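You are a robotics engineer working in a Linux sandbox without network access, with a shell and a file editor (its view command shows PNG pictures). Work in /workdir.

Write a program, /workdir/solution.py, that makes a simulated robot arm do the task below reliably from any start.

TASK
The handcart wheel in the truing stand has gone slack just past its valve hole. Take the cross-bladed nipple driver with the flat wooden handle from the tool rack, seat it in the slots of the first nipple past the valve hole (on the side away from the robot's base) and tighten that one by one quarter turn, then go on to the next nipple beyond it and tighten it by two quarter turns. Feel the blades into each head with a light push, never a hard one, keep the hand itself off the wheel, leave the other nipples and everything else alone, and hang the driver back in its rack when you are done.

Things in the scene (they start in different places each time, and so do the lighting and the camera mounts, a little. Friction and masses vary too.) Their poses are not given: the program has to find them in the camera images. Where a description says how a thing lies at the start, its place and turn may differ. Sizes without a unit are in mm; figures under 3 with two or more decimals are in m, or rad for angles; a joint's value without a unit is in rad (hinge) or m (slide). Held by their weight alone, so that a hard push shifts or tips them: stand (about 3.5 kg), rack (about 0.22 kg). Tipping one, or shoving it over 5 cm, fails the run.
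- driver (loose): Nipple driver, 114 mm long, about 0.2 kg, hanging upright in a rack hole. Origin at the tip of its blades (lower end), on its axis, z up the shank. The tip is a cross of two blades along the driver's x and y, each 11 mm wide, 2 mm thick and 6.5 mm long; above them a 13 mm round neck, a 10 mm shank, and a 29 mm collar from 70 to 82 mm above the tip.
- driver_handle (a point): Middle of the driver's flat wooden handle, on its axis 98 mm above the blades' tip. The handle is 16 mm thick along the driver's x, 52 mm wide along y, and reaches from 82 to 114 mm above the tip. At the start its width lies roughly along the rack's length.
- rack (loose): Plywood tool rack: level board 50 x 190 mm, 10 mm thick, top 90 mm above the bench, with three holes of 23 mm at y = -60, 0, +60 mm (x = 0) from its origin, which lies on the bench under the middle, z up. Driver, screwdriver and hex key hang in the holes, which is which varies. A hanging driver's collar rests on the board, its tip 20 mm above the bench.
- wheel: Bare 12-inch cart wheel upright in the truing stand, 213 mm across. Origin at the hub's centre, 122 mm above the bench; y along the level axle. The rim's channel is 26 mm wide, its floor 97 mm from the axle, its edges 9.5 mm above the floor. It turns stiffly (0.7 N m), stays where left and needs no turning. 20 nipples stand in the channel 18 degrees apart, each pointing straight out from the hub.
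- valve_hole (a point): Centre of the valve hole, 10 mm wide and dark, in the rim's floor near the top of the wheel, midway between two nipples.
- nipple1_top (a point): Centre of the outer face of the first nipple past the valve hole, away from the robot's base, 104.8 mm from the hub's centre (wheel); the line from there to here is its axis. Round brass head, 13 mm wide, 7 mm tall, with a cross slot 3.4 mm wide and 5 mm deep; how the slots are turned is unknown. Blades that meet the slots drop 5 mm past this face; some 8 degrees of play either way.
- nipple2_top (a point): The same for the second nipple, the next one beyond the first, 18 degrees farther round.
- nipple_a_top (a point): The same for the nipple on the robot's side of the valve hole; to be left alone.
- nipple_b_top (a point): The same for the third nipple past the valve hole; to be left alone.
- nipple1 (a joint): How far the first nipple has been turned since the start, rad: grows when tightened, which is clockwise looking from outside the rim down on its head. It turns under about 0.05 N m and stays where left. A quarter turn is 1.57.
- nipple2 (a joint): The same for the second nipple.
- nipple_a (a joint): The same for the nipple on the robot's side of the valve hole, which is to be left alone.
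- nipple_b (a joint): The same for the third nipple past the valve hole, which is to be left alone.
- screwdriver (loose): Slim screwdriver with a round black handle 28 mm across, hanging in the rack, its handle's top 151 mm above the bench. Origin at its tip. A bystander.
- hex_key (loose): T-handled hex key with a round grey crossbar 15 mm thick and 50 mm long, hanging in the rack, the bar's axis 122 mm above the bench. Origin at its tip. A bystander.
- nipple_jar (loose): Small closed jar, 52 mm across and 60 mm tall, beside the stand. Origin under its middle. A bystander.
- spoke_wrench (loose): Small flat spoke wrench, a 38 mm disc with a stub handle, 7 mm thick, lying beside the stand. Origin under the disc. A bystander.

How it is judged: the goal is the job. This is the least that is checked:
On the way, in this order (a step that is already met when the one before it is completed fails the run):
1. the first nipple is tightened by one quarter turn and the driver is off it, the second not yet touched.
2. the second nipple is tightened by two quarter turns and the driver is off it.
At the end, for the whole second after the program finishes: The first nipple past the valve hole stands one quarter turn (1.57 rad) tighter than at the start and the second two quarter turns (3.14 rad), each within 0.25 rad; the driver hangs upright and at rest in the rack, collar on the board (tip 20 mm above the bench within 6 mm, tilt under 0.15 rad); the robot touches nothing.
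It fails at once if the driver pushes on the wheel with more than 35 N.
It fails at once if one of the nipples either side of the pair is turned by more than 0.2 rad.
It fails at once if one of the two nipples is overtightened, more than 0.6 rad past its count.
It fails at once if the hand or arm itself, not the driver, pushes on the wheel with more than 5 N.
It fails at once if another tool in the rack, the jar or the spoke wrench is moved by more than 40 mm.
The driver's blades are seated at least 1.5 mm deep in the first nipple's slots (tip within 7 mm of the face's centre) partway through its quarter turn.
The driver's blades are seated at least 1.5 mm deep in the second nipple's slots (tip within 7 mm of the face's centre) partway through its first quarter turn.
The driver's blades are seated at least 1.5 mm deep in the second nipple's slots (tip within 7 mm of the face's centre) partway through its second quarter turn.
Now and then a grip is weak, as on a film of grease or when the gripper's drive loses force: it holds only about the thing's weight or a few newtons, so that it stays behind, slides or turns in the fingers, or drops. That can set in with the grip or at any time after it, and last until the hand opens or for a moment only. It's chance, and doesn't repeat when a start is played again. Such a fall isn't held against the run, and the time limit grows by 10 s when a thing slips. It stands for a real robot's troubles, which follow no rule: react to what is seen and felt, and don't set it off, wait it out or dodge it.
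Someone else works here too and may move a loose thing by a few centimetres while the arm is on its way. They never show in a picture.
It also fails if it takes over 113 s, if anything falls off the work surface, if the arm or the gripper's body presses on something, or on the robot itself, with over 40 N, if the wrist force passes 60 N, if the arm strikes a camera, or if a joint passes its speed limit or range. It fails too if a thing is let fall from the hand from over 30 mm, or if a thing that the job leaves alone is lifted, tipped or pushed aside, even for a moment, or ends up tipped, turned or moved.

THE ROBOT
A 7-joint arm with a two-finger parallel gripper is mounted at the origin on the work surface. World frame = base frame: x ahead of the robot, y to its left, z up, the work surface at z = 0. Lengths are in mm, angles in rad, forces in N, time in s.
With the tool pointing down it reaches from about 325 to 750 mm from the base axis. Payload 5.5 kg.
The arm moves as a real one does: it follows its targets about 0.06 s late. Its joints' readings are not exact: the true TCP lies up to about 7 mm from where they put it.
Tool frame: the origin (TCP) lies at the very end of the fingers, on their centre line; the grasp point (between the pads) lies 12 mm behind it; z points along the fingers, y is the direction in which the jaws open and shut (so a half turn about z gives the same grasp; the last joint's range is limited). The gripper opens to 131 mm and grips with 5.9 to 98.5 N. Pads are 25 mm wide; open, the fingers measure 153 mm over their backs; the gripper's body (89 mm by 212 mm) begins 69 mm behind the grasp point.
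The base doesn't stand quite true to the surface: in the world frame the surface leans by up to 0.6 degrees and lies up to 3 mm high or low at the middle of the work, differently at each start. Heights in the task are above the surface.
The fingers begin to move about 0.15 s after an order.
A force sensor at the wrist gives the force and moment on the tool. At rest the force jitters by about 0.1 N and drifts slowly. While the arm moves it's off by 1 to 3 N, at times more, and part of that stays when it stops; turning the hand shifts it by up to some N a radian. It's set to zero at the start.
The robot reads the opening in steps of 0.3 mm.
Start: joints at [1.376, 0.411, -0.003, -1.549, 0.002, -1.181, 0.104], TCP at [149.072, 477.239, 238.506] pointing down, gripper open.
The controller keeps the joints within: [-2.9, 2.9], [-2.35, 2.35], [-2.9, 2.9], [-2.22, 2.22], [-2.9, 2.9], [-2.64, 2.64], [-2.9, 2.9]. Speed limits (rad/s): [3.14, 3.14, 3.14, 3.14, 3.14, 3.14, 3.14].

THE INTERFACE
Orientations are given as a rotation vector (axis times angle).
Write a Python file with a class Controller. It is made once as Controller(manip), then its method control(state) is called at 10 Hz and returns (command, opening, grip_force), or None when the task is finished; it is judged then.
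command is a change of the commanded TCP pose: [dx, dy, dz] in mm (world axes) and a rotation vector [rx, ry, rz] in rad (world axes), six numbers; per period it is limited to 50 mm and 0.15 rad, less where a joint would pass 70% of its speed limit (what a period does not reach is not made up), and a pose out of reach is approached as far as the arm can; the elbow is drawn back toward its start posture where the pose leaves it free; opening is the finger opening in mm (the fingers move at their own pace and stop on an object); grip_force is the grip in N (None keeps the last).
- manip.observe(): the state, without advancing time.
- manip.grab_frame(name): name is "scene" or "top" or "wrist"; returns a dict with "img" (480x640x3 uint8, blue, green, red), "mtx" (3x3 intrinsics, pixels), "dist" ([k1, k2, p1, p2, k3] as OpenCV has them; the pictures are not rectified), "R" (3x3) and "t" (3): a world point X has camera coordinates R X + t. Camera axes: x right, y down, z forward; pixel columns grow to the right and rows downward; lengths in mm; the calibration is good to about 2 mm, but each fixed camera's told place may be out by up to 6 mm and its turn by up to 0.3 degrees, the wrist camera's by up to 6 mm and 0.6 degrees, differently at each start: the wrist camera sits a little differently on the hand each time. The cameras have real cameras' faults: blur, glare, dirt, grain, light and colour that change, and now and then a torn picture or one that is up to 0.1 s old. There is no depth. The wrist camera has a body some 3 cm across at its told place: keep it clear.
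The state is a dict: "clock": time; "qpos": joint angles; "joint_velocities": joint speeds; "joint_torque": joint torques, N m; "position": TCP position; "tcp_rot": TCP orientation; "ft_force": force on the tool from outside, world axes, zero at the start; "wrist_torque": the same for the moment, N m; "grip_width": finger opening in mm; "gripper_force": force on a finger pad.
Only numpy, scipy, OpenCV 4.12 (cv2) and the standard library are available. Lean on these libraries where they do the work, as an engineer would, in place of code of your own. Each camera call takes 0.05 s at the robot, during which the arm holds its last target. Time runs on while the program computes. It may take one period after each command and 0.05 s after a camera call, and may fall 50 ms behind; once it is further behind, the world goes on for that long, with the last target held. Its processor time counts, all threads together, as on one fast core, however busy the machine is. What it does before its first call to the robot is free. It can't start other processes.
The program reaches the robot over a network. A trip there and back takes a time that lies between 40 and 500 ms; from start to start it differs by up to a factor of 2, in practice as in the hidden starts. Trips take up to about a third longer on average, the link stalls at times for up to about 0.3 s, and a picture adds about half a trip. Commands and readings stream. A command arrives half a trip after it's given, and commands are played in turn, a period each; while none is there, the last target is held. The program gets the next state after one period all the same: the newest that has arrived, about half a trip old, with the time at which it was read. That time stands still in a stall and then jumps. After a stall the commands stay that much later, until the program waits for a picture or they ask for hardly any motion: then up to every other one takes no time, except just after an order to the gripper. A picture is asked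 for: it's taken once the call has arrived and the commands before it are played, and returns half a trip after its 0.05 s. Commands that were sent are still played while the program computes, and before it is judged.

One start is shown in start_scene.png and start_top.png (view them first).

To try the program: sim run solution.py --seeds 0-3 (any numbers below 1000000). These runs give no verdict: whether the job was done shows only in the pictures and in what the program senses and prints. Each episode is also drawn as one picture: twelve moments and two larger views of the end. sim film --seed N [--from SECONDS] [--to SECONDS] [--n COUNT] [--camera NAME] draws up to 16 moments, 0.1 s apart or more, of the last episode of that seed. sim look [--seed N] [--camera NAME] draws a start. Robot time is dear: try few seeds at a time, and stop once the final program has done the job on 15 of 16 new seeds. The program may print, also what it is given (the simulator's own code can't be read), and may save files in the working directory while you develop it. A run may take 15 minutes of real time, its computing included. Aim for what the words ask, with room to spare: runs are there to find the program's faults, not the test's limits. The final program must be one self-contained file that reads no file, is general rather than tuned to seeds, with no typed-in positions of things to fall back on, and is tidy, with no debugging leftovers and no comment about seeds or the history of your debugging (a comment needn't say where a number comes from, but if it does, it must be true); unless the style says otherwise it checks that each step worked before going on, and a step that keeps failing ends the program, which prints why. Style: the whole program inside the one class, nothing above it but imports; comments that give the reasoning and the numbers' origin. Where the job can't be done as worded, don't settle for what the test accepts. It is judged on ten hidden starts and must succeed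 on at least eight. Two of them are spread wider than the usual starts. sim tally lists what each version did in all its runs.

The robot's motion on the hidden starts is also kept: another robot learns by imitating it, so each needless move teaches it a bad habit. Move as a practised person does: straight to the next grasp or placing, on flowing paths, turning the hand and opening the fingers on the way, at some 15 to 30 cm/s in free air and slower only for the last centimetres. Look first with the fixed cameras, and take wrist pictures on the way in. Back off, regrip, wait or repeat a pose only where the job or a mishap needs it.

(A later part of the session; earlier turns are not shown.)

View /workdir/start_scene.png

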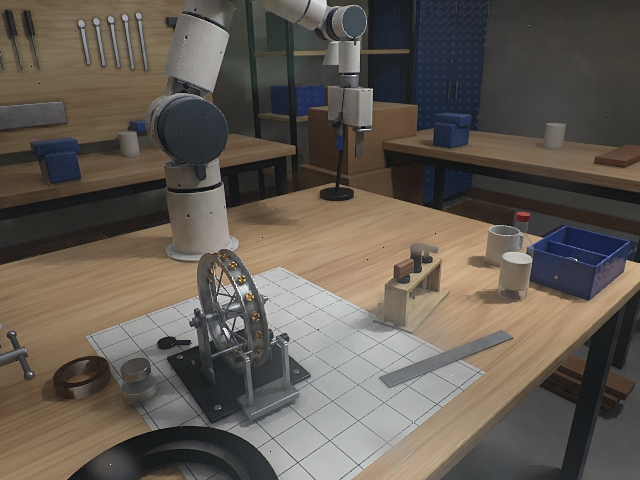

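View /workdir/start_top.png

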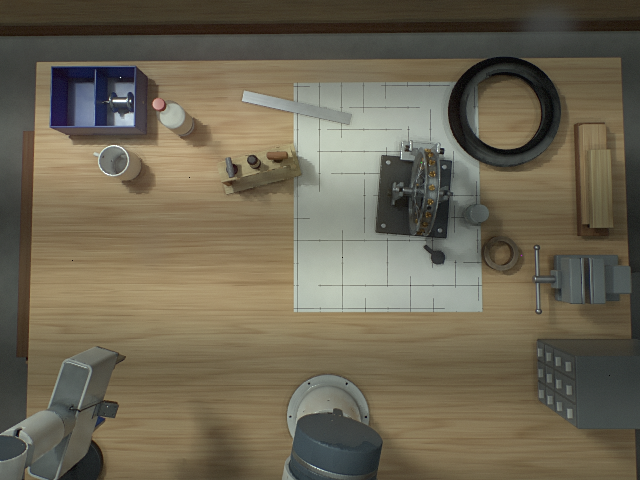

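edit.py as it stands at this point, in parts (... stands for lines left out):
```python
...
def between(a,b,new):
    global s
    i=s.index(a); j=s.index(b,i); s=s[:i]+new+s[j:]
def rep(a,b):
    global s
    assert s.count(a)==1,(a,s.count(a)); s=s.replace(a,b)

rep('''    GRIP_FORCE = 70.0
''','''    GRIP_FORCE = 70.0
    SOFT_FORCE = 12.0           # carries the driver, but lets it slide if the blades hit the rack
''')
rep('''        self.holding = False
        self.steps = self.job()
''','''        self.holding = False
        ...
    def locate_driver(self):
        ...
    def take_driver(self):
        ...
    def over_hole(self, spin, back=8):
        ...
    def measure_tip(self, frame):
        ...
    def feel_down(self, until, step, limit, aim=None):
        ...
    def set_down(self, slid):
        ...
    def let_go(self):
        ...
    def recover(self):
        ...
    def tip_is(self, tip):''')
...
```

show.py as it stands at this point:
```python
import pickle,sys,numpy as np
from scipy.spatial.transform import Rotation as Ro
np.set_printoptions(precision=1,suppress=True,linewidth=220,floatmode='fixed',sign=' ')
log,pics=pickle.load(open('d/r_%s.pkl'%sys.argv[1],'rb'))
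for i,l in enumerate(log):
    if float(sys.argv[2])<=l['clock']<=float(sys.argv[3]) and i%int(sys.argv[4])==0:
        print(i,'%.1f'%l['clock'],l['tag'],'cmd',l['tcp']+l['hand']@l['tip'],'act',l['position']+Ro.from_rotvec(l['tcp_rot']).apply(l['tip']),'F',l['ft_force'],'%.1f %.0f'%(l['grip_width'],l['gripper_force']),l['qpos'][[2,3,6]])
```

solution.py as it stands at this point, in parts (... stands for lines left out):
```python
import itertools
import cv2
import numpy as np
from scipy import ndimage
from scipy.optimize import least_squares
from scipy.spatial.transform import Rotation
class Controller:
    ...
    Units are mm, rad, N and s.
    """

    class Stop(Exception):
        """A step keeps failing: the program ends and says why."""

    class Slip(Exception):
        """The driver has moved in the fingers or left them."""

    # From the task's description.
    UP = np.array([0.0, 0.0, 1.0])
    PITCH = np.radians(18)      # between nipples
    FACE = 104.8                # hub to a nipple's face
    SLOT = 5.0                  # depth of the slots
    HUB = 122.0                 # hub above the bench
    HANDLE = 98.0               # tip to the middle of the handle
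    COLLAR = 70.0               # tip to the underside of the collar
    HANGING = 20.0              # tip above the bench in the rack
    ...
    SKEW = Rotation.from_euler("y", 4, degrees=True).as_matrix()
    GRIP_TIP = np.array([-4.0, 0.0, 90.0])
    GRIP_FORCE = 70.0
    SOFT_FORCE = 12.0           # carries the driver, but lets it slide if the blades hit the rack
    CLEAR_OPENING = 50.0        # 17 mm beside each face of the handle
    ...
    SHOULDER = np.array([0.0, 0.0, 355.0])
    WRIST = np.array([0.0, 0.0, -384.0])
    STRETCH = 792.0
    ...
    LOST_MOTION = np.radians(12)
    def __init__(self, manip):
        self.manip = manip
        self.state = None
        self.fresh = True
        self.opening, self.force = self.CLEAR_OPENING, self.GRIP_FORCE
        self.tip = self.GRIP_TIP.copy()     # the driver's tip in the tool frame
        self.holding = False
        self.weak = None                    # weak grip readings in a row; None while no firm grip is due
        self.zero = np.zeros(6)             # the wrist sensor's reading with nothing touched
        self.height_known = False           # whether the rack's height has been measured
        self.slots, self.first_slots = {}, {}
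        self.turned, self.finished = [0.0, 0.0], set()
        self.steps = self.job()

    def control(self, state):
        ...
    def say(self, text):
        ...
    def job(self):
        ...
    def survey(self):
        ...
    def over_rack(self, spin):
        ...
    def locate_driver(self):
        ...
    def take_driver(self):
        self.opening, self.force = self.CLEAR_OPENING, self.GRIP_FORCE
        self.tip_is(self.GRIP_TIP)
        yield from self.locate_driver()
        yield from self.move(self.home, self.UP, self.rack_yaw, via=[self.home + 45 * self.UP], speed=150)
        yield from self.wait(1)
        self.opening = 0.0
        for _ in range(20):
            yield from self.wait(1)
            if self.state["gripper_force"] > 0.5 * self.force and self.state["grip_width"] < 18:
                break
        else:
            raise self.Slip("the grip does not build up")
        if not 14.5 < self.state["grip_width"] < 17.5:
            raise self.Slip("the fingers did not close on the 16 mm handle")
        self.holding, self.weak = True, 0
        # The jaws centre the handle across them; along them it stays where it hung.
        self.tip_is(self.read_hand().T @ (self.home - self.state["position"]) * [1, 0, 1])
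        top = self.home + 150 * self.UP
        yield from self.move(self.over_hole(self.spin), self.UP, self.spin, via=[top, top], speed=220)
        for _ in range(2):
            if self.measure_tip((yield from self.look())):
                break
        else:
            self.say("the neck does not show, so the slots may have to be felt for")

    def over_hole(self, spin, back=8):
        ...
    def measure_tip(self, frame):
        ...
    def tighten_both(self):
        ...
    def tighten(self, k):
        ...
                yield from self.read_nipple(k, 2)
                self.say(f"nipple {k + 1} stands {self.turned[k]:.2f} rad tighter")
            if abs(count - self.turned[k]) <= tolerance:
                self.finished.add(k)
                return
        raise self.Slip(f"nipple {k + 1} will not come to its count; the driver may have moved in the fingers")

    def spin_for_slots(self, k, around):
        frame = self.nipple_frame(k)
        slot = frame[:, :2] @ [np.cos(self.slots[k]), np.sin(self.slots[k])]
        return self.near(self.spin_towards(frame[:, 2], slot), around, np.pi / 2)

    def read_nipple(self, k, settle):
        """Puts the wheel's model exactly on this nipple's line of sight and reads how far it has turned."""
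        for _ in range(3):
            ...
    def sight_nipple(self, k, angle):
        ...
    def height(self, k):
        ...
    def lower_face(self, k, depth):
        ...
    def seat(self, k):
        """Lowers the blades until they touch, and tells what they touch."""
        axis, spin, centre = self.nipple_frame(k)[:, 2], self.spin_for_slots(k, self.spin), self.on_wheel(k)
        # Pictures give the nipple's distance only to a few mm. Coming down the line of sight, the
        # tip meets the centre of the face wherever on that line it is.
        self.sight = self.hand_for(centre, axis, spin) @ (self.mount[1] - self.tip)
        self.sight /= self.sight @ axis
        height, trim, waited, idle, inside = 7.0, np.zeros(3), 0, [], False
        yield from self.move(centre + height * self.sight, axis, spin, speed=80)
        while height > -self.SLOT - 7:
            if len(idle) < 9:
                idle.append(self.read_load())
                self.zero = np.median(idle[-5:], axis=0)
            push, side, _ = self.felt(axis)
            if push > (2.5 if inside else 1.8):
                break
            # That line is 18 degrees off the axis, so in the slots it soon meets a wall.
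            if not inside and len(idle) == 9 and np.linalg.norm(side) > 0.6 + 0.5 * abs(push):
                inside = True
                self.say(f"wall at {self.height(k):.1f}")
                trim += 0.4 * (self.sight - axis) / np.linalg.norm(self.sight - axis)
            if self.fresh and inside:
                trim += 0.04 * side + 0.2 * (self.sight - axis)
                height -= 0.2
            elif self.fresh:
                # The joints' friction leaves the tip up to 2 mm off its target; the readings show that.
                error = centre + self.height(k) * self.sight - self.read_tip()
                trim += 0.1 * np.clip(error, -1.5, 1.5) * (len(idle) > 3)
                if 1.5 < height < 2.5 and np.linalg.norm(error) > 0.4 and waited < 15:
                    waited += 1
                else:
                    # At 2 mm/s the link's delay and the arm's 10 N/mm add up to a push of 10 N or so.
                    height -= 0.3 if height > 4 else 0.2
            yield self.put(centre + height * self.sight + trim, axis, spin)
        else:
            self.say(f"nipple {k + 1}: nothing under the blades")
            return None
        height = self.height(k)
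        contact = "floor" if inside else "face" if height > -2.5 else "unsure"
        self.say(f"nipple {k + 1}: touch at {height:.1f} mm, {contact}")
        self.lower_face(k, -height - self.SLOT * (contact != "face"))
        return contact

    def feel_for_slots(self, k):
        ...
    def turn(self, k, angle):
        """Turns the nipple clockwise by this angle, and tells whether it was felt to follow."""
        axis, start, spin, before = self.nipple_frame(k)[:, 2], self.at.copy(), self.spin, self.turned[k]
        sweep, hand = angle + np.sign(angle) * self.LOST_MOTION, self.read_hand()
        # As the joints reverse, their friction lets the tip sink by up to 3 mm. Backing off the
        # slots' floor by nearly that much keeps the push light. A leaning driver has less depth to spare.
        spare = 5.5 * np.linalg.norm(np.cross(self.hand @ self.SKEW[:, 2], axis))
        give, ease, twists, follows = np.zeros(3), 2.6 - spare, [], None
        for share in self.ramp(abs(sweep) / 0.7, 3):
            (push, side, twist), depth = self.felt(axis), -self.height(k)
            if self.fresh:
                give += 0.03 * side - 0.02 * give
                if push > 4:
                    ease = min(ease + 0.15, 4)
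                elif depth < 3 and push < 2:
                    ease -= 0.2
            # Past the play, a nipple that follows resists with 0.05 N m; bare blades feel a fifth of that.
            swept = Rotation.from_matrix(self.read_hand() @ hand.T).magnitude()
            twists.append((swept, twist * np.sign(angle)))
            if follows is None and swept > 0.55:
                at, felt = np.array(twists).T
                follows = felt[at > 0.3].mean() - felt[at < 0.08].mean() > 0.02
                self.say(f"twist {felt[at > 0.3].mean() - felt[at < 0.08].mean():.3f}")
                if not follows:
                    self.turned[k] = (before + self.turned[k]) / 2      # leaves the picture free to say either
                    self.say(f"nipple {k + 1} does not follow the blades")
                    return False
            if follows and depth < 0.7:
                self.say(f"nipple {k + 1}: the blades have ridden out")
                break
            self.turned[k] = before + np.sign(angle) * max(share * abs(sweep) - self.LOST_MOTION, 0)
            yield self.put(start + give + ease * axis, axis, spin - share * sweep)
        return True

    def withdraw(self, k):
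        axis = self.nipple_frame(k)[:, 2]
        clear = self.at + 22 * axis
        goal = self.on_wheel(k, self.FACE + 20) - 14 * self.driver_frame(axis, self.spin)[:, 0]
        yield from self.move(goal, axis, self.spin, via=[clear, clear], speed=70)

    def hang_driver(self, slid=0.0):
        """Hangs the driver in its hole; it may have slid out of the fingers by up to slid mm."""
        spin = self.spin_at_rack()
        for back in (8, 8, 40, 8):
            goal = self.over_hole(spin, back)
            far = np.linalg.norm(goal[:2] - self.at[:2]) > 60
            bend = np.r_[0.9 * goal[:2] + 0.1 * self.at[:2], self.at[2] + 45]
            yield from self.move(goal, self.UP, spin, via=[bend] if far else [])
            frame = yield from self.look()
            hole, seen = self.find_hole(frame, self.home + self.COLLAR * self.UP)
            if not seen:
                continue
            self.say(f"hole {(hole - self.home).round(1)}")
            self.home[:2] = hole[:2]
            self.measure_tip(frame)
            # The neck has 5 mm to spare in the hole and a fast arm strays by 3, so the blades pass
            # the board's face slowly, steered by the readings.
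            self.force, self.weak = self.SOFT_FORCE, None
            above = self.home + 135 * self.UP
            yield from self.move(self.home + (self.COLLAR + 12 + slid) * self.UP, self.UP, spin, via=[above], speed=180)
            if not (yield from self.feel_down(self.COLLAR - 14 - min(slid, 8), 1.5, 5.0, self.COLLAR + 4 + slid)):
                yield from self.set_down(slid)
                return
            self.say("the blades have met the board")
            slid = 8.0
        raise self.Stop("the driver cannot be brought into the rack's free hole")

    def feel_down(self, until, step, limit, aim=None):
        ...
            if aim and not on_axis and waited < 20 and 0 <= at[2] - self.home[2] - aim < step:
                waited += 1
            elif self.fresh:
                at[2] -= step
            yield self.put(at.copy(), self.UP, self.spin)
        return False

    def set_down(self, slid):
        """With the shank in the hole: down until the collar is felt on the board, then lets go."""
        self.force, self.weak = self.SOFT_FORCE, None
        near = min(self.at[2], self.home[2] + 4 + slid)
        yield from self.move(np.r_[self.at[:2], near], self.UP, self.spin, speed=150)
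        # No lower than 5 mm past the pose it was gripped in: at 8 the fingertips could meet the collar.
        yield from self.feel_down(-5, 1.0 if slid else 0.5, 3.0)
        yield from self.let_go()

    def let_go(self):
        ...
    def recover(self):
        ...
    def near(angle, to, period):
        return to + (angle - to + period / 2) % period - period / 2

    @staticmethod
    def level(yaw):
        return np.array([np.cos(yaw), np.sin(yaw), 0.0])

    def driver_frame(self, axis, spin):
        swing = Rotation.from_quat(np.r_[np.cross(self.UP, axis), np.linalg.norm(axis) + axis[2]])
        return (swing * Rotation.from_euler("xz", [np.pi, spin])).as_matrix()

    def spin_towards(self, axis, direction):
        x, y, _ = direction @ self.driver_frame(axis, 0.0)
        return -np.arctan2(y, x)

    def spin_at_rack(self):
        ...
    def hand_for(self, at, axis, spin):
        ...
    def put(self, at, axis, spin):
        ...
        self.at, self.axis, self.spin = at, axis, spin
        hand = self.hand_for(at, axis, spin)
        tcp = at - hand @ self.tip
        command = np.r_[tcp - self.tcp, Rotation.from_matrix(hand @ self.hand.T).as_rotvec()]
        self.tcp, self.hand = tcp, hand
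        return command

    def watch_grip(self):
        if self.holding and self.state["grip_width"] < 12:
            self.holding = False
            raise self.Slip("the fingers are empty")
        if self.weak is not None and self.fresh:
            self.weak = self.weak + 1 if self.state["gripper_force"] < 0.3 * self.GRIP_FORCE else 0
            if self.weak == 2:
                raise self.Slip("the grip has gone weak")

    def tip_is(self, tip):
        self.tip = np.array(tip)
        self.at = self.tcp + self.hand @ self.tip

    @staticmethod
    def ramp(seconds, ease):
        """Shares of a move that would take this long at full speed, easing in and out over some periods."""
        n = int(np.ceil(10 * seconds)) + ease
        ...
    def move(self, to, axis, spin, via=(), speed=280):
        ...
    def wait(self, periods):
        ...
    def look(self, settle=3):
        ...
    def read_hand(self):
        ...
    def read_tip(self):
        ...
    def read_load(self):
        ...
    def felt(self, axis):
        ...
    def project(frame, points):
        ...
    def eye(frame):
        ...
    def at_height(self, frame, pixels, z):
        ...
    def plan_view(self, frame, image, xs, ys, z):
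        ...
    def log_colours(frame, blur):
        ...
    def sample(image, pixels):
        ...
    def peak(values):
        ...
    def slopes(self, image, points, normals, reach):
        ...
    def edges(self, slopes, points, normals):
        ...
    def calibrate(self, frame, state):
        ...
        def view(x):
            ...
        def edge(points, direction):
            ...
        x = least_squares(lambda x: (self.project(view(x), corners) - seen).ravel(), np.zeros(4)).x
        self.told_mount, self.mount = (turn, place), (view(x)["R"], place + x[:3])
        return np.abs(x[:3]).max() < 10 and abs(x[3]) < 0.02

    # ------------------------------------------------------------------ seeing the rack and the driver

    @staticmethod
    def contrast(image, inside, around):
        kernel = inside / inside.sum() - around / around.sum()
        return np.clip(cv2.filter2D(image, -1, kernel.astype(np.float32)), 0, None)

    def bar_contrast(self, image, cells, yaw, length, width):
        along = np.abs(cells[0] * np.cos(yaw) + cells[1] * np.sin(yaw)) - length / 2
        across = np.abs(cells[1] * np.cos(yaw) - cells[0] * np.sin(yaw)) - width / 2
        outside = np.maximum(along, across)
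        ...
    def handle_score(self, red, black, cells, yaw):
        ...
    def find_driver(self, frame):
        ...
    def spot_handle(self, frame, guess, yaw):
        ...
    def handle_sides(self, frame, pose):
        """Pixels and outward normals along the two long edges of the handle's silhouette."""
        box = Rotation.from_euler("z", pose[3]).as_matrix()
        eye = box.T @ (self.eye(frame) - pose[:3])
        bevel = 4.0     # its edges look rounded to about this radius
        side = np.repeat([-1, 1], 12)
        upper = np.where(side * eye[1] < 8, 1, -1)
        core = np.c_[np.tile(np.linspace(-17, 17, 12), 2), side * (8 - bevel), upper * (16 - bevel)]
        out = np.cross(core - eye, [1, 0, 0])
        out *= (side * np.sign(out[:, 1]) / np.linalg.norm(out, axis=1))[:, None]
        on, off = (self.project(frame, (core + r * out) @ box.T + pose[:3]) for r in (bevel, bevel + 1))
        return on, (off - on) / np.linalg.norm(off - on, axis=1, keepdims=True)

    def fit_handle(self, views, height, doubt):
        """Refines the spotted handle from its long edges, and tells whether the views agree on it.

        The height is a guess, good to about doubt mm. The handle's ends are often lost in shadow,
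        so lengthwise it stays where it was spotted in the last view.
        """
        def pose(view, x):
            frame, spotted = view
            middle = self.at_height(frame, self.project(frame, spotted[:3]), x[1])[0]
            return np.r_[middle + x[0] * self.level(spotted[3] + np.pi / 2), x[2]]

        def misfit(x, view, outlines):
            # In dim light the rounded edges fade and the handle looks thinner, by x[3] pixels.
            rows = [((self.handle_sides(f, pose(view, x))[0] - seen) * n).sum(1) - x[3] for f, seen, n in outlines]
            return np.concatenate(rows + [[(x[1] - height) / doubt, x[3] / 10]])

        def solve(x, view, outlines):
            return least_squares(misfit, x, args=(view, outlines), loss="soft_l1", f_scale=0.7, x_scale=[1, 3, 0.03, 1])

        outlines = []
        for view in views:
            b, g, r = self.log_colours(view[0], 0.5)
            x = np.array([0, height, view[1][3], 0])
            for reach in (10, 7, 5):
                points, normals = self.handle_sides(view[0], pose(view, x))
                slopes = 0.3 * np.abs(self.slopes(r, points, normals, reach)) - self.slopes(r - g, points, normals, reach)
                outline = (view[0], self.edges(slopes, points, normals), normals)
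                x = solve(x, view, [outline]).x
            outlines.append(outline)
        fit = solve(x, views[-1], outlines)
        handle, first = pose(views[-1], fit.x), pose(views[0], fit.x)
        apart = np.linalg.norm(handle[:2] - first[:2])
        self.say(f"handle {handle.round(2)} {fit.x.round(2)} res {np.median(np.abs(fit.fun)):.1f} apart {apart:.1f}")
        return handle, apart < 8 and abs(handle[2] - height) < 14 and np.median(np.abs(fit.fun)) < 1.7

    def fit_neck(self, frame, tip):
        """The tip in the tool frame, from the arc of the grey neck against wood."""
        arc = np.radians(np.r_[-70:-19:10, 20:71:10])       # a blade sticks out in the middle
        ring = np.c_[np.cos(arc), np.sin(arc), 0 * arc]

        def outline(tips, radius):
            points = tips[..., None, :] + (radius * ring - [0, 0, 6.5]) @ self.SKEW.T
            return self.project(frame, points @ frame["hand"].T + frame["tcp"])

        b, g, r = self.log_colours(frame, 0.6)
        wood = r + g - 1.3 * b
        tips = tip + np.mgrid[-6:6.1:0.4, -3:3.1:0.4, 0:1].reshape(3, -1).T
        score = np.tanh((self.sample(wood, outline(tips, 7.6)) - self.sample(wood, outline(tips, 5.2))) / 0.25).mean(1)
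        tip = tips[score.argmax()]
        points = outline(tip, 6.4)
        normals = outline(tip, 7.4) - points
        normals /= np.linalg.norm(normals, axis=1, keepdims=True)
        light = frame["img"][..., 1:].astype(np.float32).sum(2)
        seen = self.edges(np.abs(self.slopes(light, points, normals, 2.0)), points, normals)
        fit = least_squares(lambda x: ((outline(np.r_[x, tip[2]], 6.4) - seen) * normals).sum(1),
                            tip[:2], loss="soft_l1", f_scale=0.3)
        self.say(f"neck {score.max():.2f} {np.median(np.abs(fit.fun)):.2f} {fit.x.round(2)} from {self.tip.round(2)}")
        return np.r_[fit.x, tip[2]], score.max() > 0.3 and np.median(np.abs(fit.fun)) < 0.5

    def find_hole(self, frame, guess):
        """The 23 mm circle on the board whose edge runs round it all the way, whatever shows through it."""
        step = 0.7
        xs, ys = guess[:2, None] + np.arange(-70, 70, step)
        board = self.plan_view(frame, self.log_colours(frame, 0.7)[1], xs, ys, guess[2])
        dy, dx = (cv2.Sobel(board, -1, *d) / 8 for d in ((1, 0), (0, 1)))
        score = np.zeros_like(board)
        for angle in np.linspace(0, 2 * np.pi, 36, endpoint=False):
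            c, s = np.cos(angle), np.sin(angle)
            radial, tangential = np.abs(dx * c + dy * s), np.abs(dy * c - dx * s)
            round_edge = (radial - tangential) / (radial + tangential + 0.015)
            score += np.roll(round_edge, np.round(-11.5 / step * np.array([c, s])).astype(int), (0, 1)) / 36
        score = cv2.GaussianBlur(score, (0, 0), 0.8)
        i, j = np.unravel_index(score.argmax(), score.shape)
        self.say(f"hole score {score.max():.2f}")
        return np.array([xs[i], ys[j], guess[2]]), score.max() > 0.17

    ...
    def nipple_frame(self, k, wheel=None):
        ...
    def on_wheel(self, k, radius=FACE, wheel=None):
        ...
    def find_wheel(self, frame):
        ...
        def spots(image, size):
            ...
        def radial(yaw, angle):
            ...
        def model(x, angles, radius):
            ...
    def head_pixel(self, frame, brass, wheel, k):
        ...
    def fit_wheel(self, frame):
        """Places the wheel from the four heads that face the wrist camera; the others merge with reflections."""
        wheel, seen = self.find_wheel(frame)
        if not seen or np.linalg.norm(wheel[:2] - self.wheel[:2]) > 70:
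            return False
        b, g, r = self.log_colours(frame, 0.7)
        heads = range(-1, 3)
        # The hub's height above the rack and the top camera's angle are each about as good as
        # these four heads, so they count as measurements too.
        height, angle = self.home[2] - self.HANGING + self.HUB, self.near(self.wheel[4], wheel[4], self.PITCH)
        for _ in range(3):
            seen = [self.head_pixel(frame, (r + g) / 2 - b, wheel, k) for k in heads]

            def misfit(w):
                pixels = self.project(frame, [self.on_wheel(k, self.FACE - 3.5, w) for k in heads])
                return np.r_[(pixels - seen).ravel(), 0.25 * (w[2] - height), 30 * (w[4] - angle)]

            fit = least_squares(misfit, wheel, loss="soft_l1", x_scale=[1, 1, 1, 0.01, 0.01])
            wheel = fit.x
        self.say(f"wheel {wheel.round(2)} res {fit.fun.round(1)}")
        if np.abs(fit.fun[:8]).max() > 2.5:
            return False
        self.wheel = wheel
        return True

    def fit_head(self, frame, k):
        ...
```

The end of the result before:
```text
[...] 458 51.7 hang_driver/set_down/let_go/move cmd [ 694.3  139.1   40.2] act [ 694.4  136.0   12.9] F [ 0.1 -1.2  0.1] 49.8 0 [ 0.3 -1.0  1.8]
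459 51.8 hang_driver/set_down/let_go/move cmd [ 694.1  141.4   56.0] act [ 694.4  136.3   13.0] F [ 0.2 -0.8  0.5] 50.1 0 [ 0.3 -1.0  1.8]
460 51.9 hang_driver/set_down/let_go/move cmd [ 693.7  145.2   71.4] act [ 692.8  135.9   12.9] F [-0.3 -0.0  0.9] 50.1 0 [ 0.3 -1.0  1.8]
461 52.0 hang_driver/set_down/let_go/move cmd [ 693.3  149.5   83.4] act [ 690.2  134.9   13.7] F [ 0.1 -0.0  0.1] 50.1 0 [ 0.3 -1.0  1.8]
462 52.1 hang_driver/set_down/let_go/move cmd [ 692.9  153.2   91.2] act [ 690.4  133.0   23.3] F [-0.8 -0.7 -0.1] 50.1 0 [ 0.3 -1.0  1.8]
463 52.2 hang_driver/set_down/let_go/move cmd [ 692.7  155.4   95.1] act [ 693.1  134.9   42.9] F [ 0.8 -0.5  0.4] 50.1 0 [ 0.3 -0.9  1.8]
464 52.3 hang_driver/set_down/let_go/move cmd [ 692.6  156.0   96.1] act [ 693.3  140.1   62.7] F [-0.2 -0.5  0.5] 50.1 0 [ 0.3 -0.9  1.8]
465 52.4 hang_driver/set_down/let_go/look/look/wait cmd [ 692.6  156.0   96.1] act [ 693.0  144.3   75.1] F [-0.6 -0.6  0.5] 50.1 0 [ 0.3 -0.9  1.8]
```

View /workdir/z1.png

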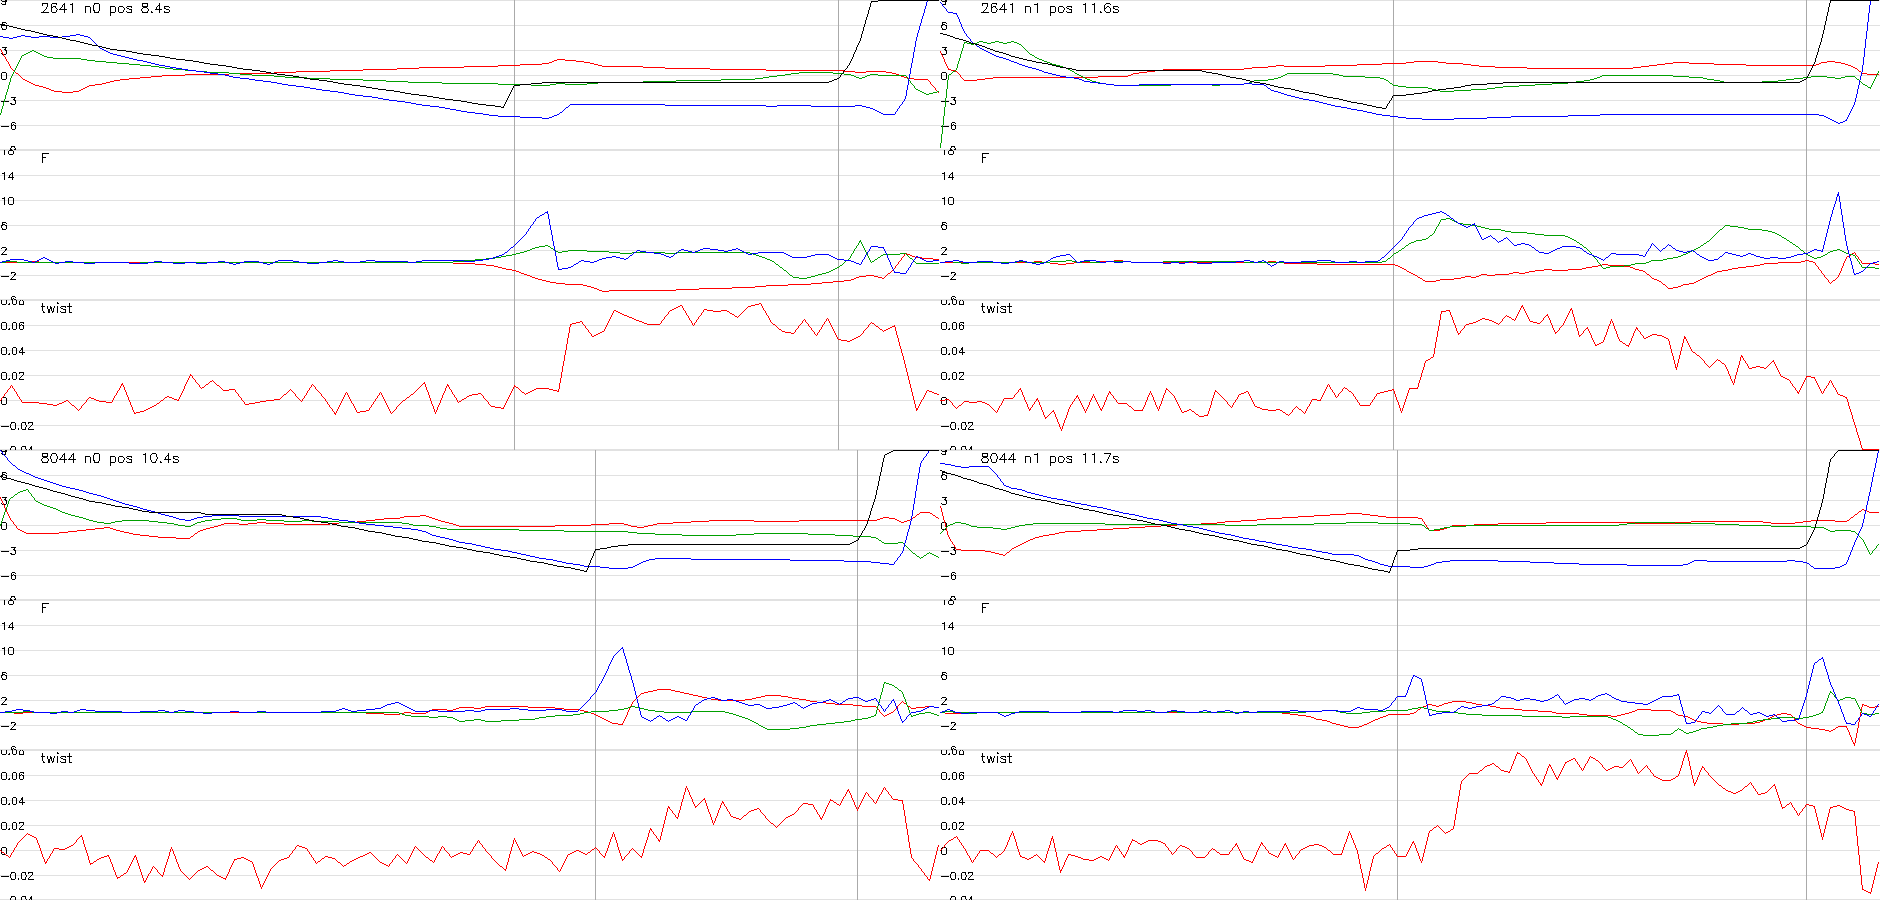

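```bash
cd /workdir && cat > edit3.py <<'E'
exec(open('edit.py').read().split("rep('''    GRIP_FORCE")[0])
import re
for start in ['handle {handle','neck {score','wheel {wheel','head {k}','hole score','hole {(hole','wall at','twist {felt']:
    s,n=re.subn(r' *self\.say\(f"'+re.escape(start)+r'.*\n','',s); assert n==1,start
rep('''        self.steps = self.job()
''','''        self.steps = self.job()
''')
rep('''        self.fresh = True
''','''        self.fresh = True                   # False while a stalled link repeats the last state
''')
rep('''        """The driver has moved in the fingers or left them."""''','''        """The grip has failed: the driver goes back to the rack and is gripped again."""''')
rep('''            self.say("the neck does not show, so the slots may have to be felt for")
''','''            self.say("the neck does not show, so the slots may have to be felt for")
        self.say(f"holding the driver, tip at {self.tip.round(1)} in the hand")
''')
rep('''        """Lowers the blades until they touch, and tells what they touch."""''','''        """Lowers the blades until they touch, and tells what: the slots' "floor", the "face", or "unsure".

        A wall felt on the way down proves that the blades are inside. Without that the depth
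        decides, and a deep touch is left for the twist in the turn to confirm.
        """''')
rep('''    def withdraw(self, k):
''','''    def withdraw(self, k):
        """Straight out of the slots, then aside far enough for the camera to see the head."""
''')
rep('''    def spin_for_slots(self, k, around):
''','''    def spin_for_slots(self, k, around):
        """The spin nearest to around that lays the blades along the slots."""
''')
rep('''    def driver_frame(self, axis, spin):
''','''    def driver_frame(self, axis, spin):
        """Axes like the tool's, z toward the tip. Upright, spin is the yaw of the handle's width."""
''')
rep('''    def tip_is(self, tip):
''','''    def tip_is(self, tip):
        """A new belief about the tip's place in the hand; the hand itself stays put."""
''')
rep('''    def watch_grip(self):
''','''    def watch_grip(self):
        """Fingers well inside the handle's 16 mm are empty; one low force reading may be a jolt, two are not."""
''')
rep('''    def contrast(image, inside, around):
''','''    def contrast(image, inside, around):
        """At every cell, how much the image's mean under one mask exceeds that under the other."""
''')
rep('''        """Pixels and outward normals along''','''        """Pixels and outward normals along''')
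rep('''    def set_down(self, slid):''','''    def set_down(self, slid):''')
rep("yield from self.feel_down(-5, 1.0 if slid else 0.5, 3.0)","yield from self.feel_down(-5, 1.0 if slid else 0.4, 2.5)")
open('solution.py','w').write(s)
E
python3 edit3.py && python3 mkdev.py && awk 'length>120' solution.py; sim run solution.py --seeds 12-15
```

```text
                slopes = 0.3 * np.abs(self.slopes(r, points, normals, reach)) - self.slopes(r - g, points, normals, reach)
seed 12: ran (51.99 s, 0.61 s of it while the program computed)
  peaks (forces smoothed over 0.04 s; joint_speed as a share of its limit): {'wrist_N': 11.72, 'joint_speed': 0.37}
  printed:
      8.8 s  holding the driver, tip at [-4.3  0.  89.4] in the hand
     19.0 s  nipple 1: touch at -2.0 mm, floor
     23.1 s  nipple 1 stands 1.51 rad tighter
     34.6 s  nipple 2: touch at -6.0 mm, floor
     41.0 s  nipple 2 stands 3.20 rad tighter
     50.1 s  done
seed 13: ran (50.73 s, 0.59 s of it while the program computed)
  peaks (forces smoothed over 0.04 s; joint_speed as a share of its limit): {'wrist_N': 14.3, 'joint_speed': 0.38}
  printed:
      8.2 s  holding the driver, tip at [-1.6 -0.2 90. ] in the hand
     20.1 s  nipple 1: touch at -4.3 mm, floor
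     24.2 s  nipple 1 stands 1.56 rad tighter
     33.3 s  nipple 2: touch at -4.7 mm, unsure
     39.7 s  nipple 2 stands 3.14 rad tighter
     48.9 s  done
seed 14: ran (52.14 s, 0.6 s of it while the program computed)
  peaks (forces smoothed over 0.04 s; joint_speed as a share of its limit): {'wrist_N': 16.8, 'joint_speed': 0.4}
  printed:
      8.7 s  holding the driver, tip at [-5.7 -0.2 91.5] in the hand
     21.2 s  nipple 1: touch at -6.1 mm, floor
     25.3 s  nipple 1 stands 1.55 rad tighter
     34.9 s  nipple 2: touch at -3.9 mm, floor
     41.2 s  nipple 2 stands 3.12 rad tighter
     50.3 s  done
seed 15: ran (48.09 s, 0.56 s of it while the program computed)
  peaks (forces smoothed over 0.04 s; joint_speed as a share of its limit): {'wrist_N': 17.04, 'joint_speed': 0.38}
  printed:
      8.0 s  holding the driver, tip at [-8.7 -0.4 89.8] in the hand
     19.1 s  nipple 1: touch at -5.6 mm, floor
     23.2 s  nipple 1 stands 1.61 rad tighter
     32.4 s  nipple 2: touch at -4.3 mm, floor
     38.7 s  nipple 2 stands 3.13 rad tighter
     46.4 s  done
seed 12 drawn, picture: /workdir/pics/film_42_12.png
seed 13 drawn, picture: /workdir/pics/film_42_13.png
seed 14 drawn, picture: /workdir/pics/film_42_14.png
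seed 15 drawn, picture: /workdir/pics/film_42_15.png
4 run
```

View /workdir/pics/film_42_15.png

```bash
cd /workdir && python3 - <<'E'
exec(open('edit.py').read().split("rep('''    GRIP_FORCE")[0])
rep('''                slopes = 0.3 * np.abs(self.slopes(r, points, normals, reach)) - self.slopes(r - g, points, normals, reach)
                outline = (view[0], self.edges(slopes, points, normals), normals)
''','''                light, red = (self.slopes(image, points, normals, reach) for image in (r, r - g))
                outline = (view[0], self.edges(0.3 * np.abs(light) - red, points, normals), normals)
''')
open('solution.py','w').write(s)
E
python3 mkdev.py; sim run dev.py --seeds 16-21 | grep -v drawn
```

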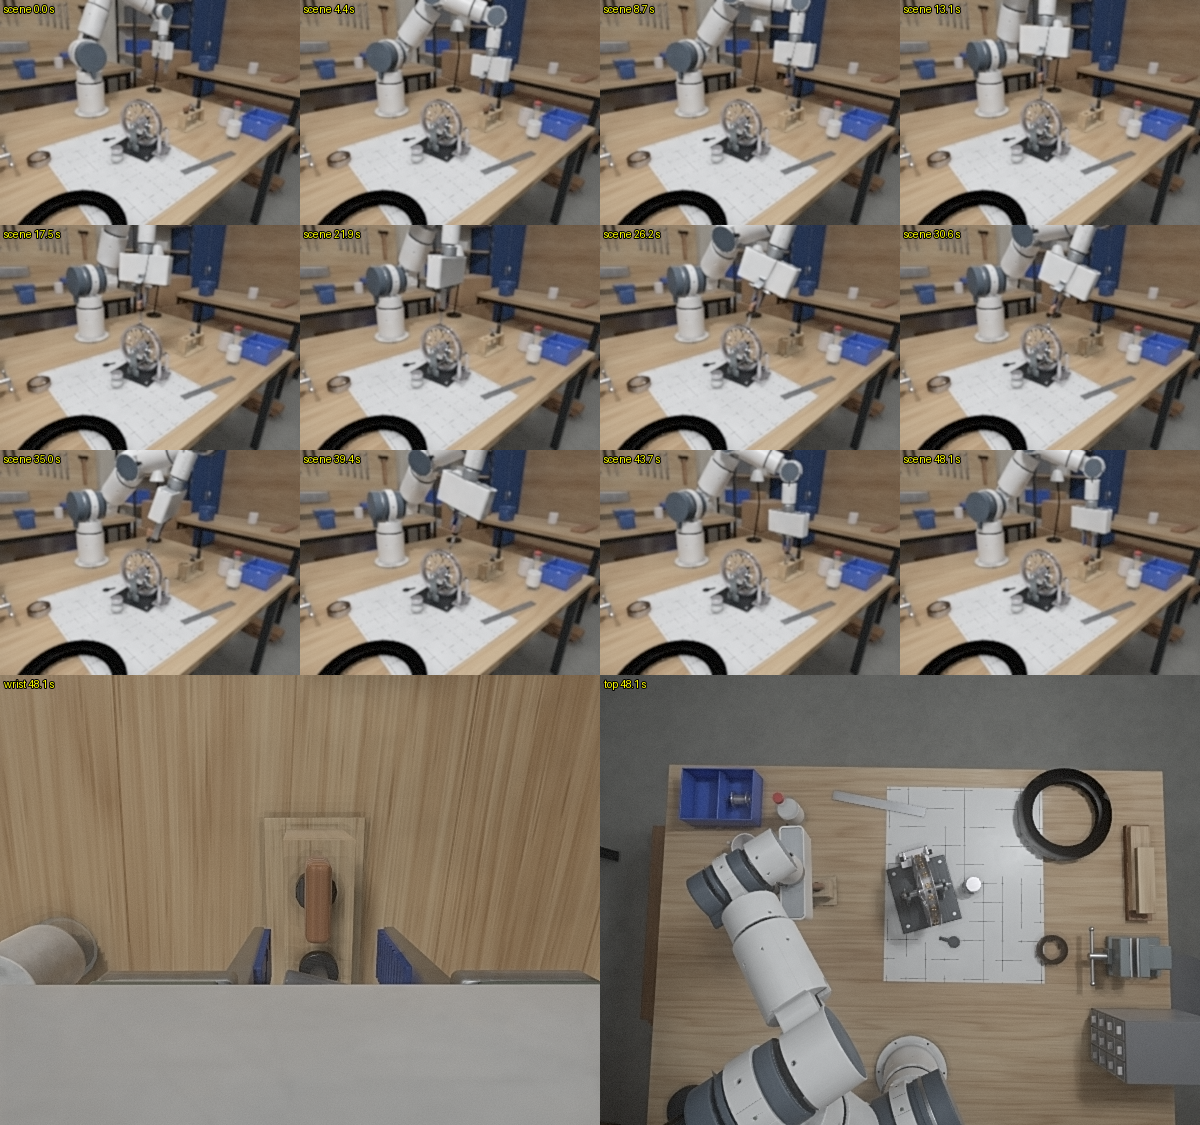

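```text
seed 16: ran (63.0 s, 0.93 s of it while the program computed)
  peaks (forces smoothed over 0.04 s; joint_speed as a share of its limit): {'wrist_N': 13.66, 'joint_speed': 0.4}
  printed:
    key 437
      8.2 s  holding the driver, tip at [-9.   0.  91.2] in the hand
     20.1 s  nipple 1: touch at -3.8 mm, floor
     24.2 s  nipple 1 stands 1.58 rad tighter
     33.0 s  nipple 2: touch at -4.8 mm, floor
     34.2 s  nipple 2 does not follow the blades
     35.5 s  nipple 2 stands 0.01 rad tighter
     46.0 s  nipple 2: touch at -5.1 mm, floor
     52.4 s  nipple 2 stands 3.15 rad tighter
     61.3 s  done
seed 17: ran (54.37 s, 1.14 s of it while the program computed)
  peaks (forces smoothed over 0.04 s; joint_speed as a share of its limit): {'wrist_N': 22.65, 'joint_speed': 0.48}
  printed:
    key 543
     11.7 s  holding the driver, tip at [ 0.7  0.3 89.4] in the hand
     22.9 s  nipple 1: touch at -5.5 mm, floor
     27.0 s  nipple 1 stands 1.54 rad tighter
     36.2 s  nipple 2: touch at -4.4 mm, floor
     42.5 s  nipple 2 stands 3.15 rad tighter
     52.4 s  done
seed 18: ran (57.71 s, 0.87 s of it while the program computed)
  peaks (forces smoothed over 0.04 s; joint_speed as a share of its limit): {'wrist_N': 17.67, 'joint_speed': 0.36}
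  printed:
    key 3343
      8.2 s  holding the driver, tip at [-1.3 -0.4 88.9] in the hand
     21.1 s  nipple 1: touch at -6.5 mm, floor
     25.2 s  nipple 1 stands 1.56 rad tighter
     34.7 s  nipple 2: touch at -3.7 mm, floor
     41.0 s  nipple 2 stands 3.15 rad tighter
     47.4 s  the blades have met the board
     55.8 s  done
seed 19: ran (89.43 s, 1.22 s of it while the program computed)
  peaks (forces smoothed over 0.04 s; joint_speed as a share of its limit): {'wrist_N': 25.72, 'joint_speed': 0.51}
  printed:
    key 7553
      8.1 s  holding the driver, tip at [-8.3  0.6 89.9] in the hand
     15.9 s  nipple 1: touch at 1.7 mm, face
     25.2 s  nipple 1: the blades have dropped in
     26.6 s  nipple 1 does not follow the blades
     27.8 s  nipple 1 stands -0.00 rad tighter
     34.2 s  nipple 1: touch at -0.2 mm, face
     39.2 s  nipple 1: the blades have dropped in
     40.5 s  nipple 1 does not follow the blades
     41.7 s  nipple 1 stands -0.00 rad tighter
     48.2 s  nipple 1: touch at -0.0 mm, face
     51.5 s  nipple 1: slots not found
     52.7 s  nipple 1 stands -0.03 rad tighter
     52.7 s  nipple 1 will not come to its count; the driver may have moved in the fingers
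     70.1 s  the grip has gone weak
     81.1 s  holding the driver, tip at [-8.4 -1.  91.1] in the hand
    Stopped: the slots of nipple 1 cannot be seen
seed 20: ran (57.95 s, 0.96 s of it while the program computed)
  peaks (forces smoothed over 0.04 s; joint_speed as a share of its limit): {'wrist_N': 19.17, 'joint_speed': 0.39}
  printed:
    key 4926
      8.7 s  holding the driver, tip at [-5.9 -0.1 89.5] in the hand
     19.0 s  nipple 1: touch at -3.2 mm, floor
     23.1 s  nipple 1 stands 1.57 rad tighter
     32.2 s  nipple 2: touch at -4.9 mm, floor
     38.5 s  nipple 2 stands 3.10 rad tighter
     44.2 s  the blades have met the board
     48.1 s  the blades have met the board
     52.3 s  the blades have met the board
     56.5 s  the blades have met the board
    Stopped: the driver cannot be brought into the rack's free hole
seed 21: ran (50.77 s, 1.1 s of it while the program computed)
  peaks (forces smoothed over 0.04 s; joint_speed as a share of its limit): {'wrist_N': 16.53, 'joint_speed': 0.39}
  printed:
    key 2805
      8.2 s  holding the driver, tip at [-4.9  0.2 88.6] in the hand
     15.7 s  nipple 1: touch at 3.1 mm, face
     18.3 s  nipple 1: the blades have dropped in
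     22.4 s  nipple 1 stands 1.53 rad tighter
     31.4 s  nipple 2: touch at -4.7 mm, floor
     32.7 s  nipple 2 does not follow the blades
     33.9 s  nipple 2 stands 0.00 rad tighter
     41.2 s  nipple 2: touch at -5.0 mm, unsure
    Stopped: the slots of nipple 2 cannot be seen
6 run
```

```bash
cd /workdir && cat > pv.py <<'E'
import pickle,sys,numpy as np,cv2
from solution import Controller as C
np.set_printoptions(precision=2,suppress=True,linewidth=200)
c=C(None); c.state={'clock':0}
key=sys.argv[1]
log,pics=pickle.load(open('d/r_%s.pkl'%key,'rb'))
ims=[]
for n,p in enumerate(pics):
    if 'tip' not in p: continue
    if len(sys.argv)>2 and str(n) not in sys.argv[2].split(','): continue
    print(n,p['where'],'%.1f'%p['st']['clock'],p['tip'],p['wheel'],p['home'])
    im=p['img'].copy(); S=3
    x0,y0,w,h=220,130,200,200
    im=cv2.resize(im[y0:y0+h,x0:x0+w],None,fx=S,fy=S,interpolation=cv2.INTER_CUBIC)
    def dot(P,col):
        for q in c.project(p,np.array(P).reshape(-1,3)): cv2.circle(im,(int((q[0]-x0+.5)*S),int((q[1]-y0+.5)*S)),1,col,-1)
    a=np.linspace(0,2*np.pi,16,endpoint=False); ring=np.c_[np.cos(a),np.sin(a),0*a]
    l=log[min(p['i'],len(log)-1)]
    dot((l['tip']+(6.4*ring-[0,0,6.5])@c.SKEW.T)@p['hand'].T+p['tcp'],(0,255,0))
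    for k in (0,1): dot(c.on_wheel(k,wheel=l['wheel'])+6.5*ring@c.nipple_frame(k,l['wheel']).T,(255,0,255))
    dot(l.get('home',p['home'])+[0,0,70]+11.5*ring,(255,255,0))
    cv2.putText(im,'%d %s'%(n,p['where'][:22]),(5,20),0,.6,(0,0,255),2); ims.append(im)
while len(ims)%3: ims.append(ims[0]*0)
cv2.imwrite('z2.png',np.vstack([np.hstack(ims[i:i+3]) for i in range(0,len(ims),3)]))
E
python3 pv.py 4926 2,3,4,10,11,12; python3 show.py 4926 41.5 45 1 | cut -c1-150
```

View /workdir/z2.png

```text
375 41.5 hang_driver/look/look/wait cmd [ 634.9  205.5  164.6] act [ 635.6  202.8  174.4] F [ 0.6 -0.2 -3.0] 15.7 70 [ 0.6 -1.1  1.9]
376 41.6 hang_driver/look/look/wait cmd [ 634.9  205.5  164.6] act [ 636.5  201.3  169.7] F [ 1.3 -0.6 -2.7] 15.7 70 [ 0.6 -1.1  1.9]
377 41.7 hang_driver/move cmd [ 635.7  202.3  167.4] act [ 635.0  200.5  167.4] F [ 0.1 -1.3 -2.8] 15.7 70 [ 0.6 -1.1  1.9]
378 42.1 hang_driver/move cmd [ 636.9  198.4  166.0] act [ 635.7  203.4  167.5] F [ 1.0 -1.4 -2.2] 15.7 70 [ 0.5 -1.0  1.9]
379 42.2 hang_driver/move cmd [ 639.1  191.0  163.0] act [ 635.8  203.8  167.6] F [ 1.0 -1.3 -1.8] 16.0 12 [ 0.5 -1.0  1.9]
380 42.2 hang_driver/move cmd [ 642.2  180.6  157.4] act [ 635.7  203.8  167.6] F [ 0.6 -1.4 -2.1] 16.0 12 [ 0.5 -1.0  1.9]
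381 42.4 hang_driver/move cmd [ 645.8  168.7  148.4] act [ 636.6  200.6  166.4] F [ 1.0 -0.7 -1.3] 16.0 12 [ 0.5 -1.0  1.9]
382 42.5 hang_driver/move cmd [ 648.9  158.4  135.9] act [ 637.5  197.1  165.0] F [ 0.7 -2.3 -2.1] 16.0 12 [ 0.5 -1.0  1.9]
383 42.6 hang_driver/move cmd [ 650.9  151.9  122.2] act [ 639.2  195.3  162.4] F [ 0.7  1.6 -0.7] 16.0 12 [ 0.5 -1.0  1.8]
384 42.7 hang_driver/move cmd [ 651.7  149.0  110.3] act [ 644.9  182.9  157.9] F [ 1.1 -1.0 -0.9] 16.0 12 [ 0.5 -1.0  1.8]
385 42.8 hang_driver/move cmd [ 652.0  148.2  102.1] act [ 649.3  166.9  147.1] F [ 1.5 -1.8 -3.0] 16.0 12 [ 0.5 -1.0  1.8]
386 42.9 hang_driver/move cmd [ 652.0  148.0   97.8] act [ 651.0  155.7  131.6] F [ 2.1 -1.8 -2.1] 16.0 12 [ 0.4 -1.1  1.8]
387 43.0 hang_driver/move cmd [ 652.0  148.0   96.6] act [ 651.8  150.6  118.6] F [ 1.9 -0.9 -2.4] 16.0 12 [ 0.4 -1.1  1.8]
388 43.1 hang_driver/feel_down cmd [ 652.0  148.0   95.1] act [ 651.9  148.1  106.4] F [ 0.3 -0.0 -1.3] 16.0 12 [ 0.4 -1.1  1.8]
389 43.2 hang_driver/feel_down cmd [ 652.0  148.3   93.6] act [ 652.6  145.7  100.0] F [ 0.9 -1.8 -0.9] 16.0 12 [ 0.4 -1.1  1.8]
390 43.3 hang_driver/feel_down cmd [ 651.9  148.3   92.1] act [ 652.5  147.9   97.1] F [-0.9  0.6 -0.9] 16.0 12 [ 0.4 -1.1  1.8]
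391 43.4 hang_driver/feel_down cmd [ 651.9  148.2   90.6] act [ 652.3  148.7   96.3] F [-0.2 -0.0 -0.6] 16.0 12 [ 0.4 -1.1  1.8]
392 43.5 hang_driver/feel_down cmd [ 651.9  148.1   89.1] act [ 652.0  149.1   94.6] F [ 0.7  0.5 -0.4] 16.0 12 [ 0.4 -1.1  1.8]
393 43.6 hang_driver/feel_down cmd [ 651.9  148.0   87.6] act [ 651.8  149.0   92.8] F [ 0.8 -1.0 -1.9] 16.0 12 [ 0.4 -1.1  1.8]
394 43.7 hang_driver/feel_down cmd [ 651.9  147.9   86.1] act [ 651.6  148.9   91.3] F [-0.1 -0.1 -1.7] 16.0 12 [ 0.4 -1.1  1.7]
395 43.8 hang_driver/feel_down cmd [ 652.0  147.8   84.6] act [ 651.6  148.8   89.6] F [ 0.5 -0.2 -1.8] 16.0 12 [ 0.4 -1.1  1.7]
396 43.9 hang_driver/feel_down cmd [ 652.0  147.7   83.1] act [ 651.7  148.6   88.2] F [ 0.4 -0.2 -1.4] 16.0 12 [ 0.4 -1.1  1.7]
397 44.0 hang_driver/feel_down cmd [ 652.1  147.6   81.6] act [ 651.7  148.5   86.6] F [ 0.3 -0.4 -1.2] 16.0 12 [ 0.4 -1.1  1.7]
398 44.1 hang_driver/feel_down cmd [ 652.1  147.6   80.1] act [ 651.9  148.6   85.5] F [-0.4  0.4  2.8] 16.0 12 [ 0.4 -1.1  1.7]
399 44.2 hang_driver/move cmd [ 652.0  147.9   83.4] act [ 652.0  148.7   84.7] F [-1.7  0.5  8.5] 16.0 12 [ 0.3 -1.1  1.7]
400 44.3 hang_driver/move cmd [ 651.8  148.9   94.0] act [ 652.8  147.7   83.8] F [-0.9 -1.3 10.3] 16.0 12 [ 0.3 -1.1  1.7]
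401 44.4 hang_driver/move cmd [ 651.4  150.7  111.8] act [ 653.6  146.0   83.2] F [-0.7 -3.5 17.5] 16.0 12 [ 0.3 -1.1  1.7]
402 44.5 hang_driver/move cmd [ 651.0  152.7  132.9] act [ 654.2  145.3   82.8] F [-1.0 -4.0 15.3] 16.0 12 [ 0.3 -1.1  1.7]
403 44.6 hang_driver/move cmd [ 650.6  154.5  150.7] act [ 652.6  147.6   83.6] F [ 1.2  0.3 -2.3] 16.0 12 [ 0.3 -1.1  1.7]
404 44.7 hang_driver/move cmd [ 650.4  155.5  161.3] act [ 648.3  147.1   91.0] F [ 0.7 -0.3 -6.5] 16.0 12 [ 0.3 -1.1  1.7]
405 44.8 hang_driver/move cmd [ 650.3  155.8  164.6] act [ 649.9  146.0  111.2] F [ 0.1 -3.0 -1.7] 16.0 12 [ 0.3 -1.0  1.7]
406 44.9 hang_driver/look/look/wait cmd [ 650.3  155.8  164.6] act [ 650.4  149.6  131.4] F [ 1.2 -1.6 -2.1] 16.0 12 [ 0.3 -1.0  1.7]
407 45.0 hang_driver/look/look/wait cmd [ 650.3  155.8  164.6] act [ 650.5  153.0  148.7] F [ 0.6 -1.0 -0.1] 16.0 12 [ 0.4 -1.0  1.7]
Traceback (most recent call last):
  File "/workdir/pv.py", line 11, in <module>
    print(n,p['where'],'%.1f'%p['st']['clock'],p['tip'],p['wheel'],p['home'])
                              ~^^^^^^
KeyError: 'st'
```

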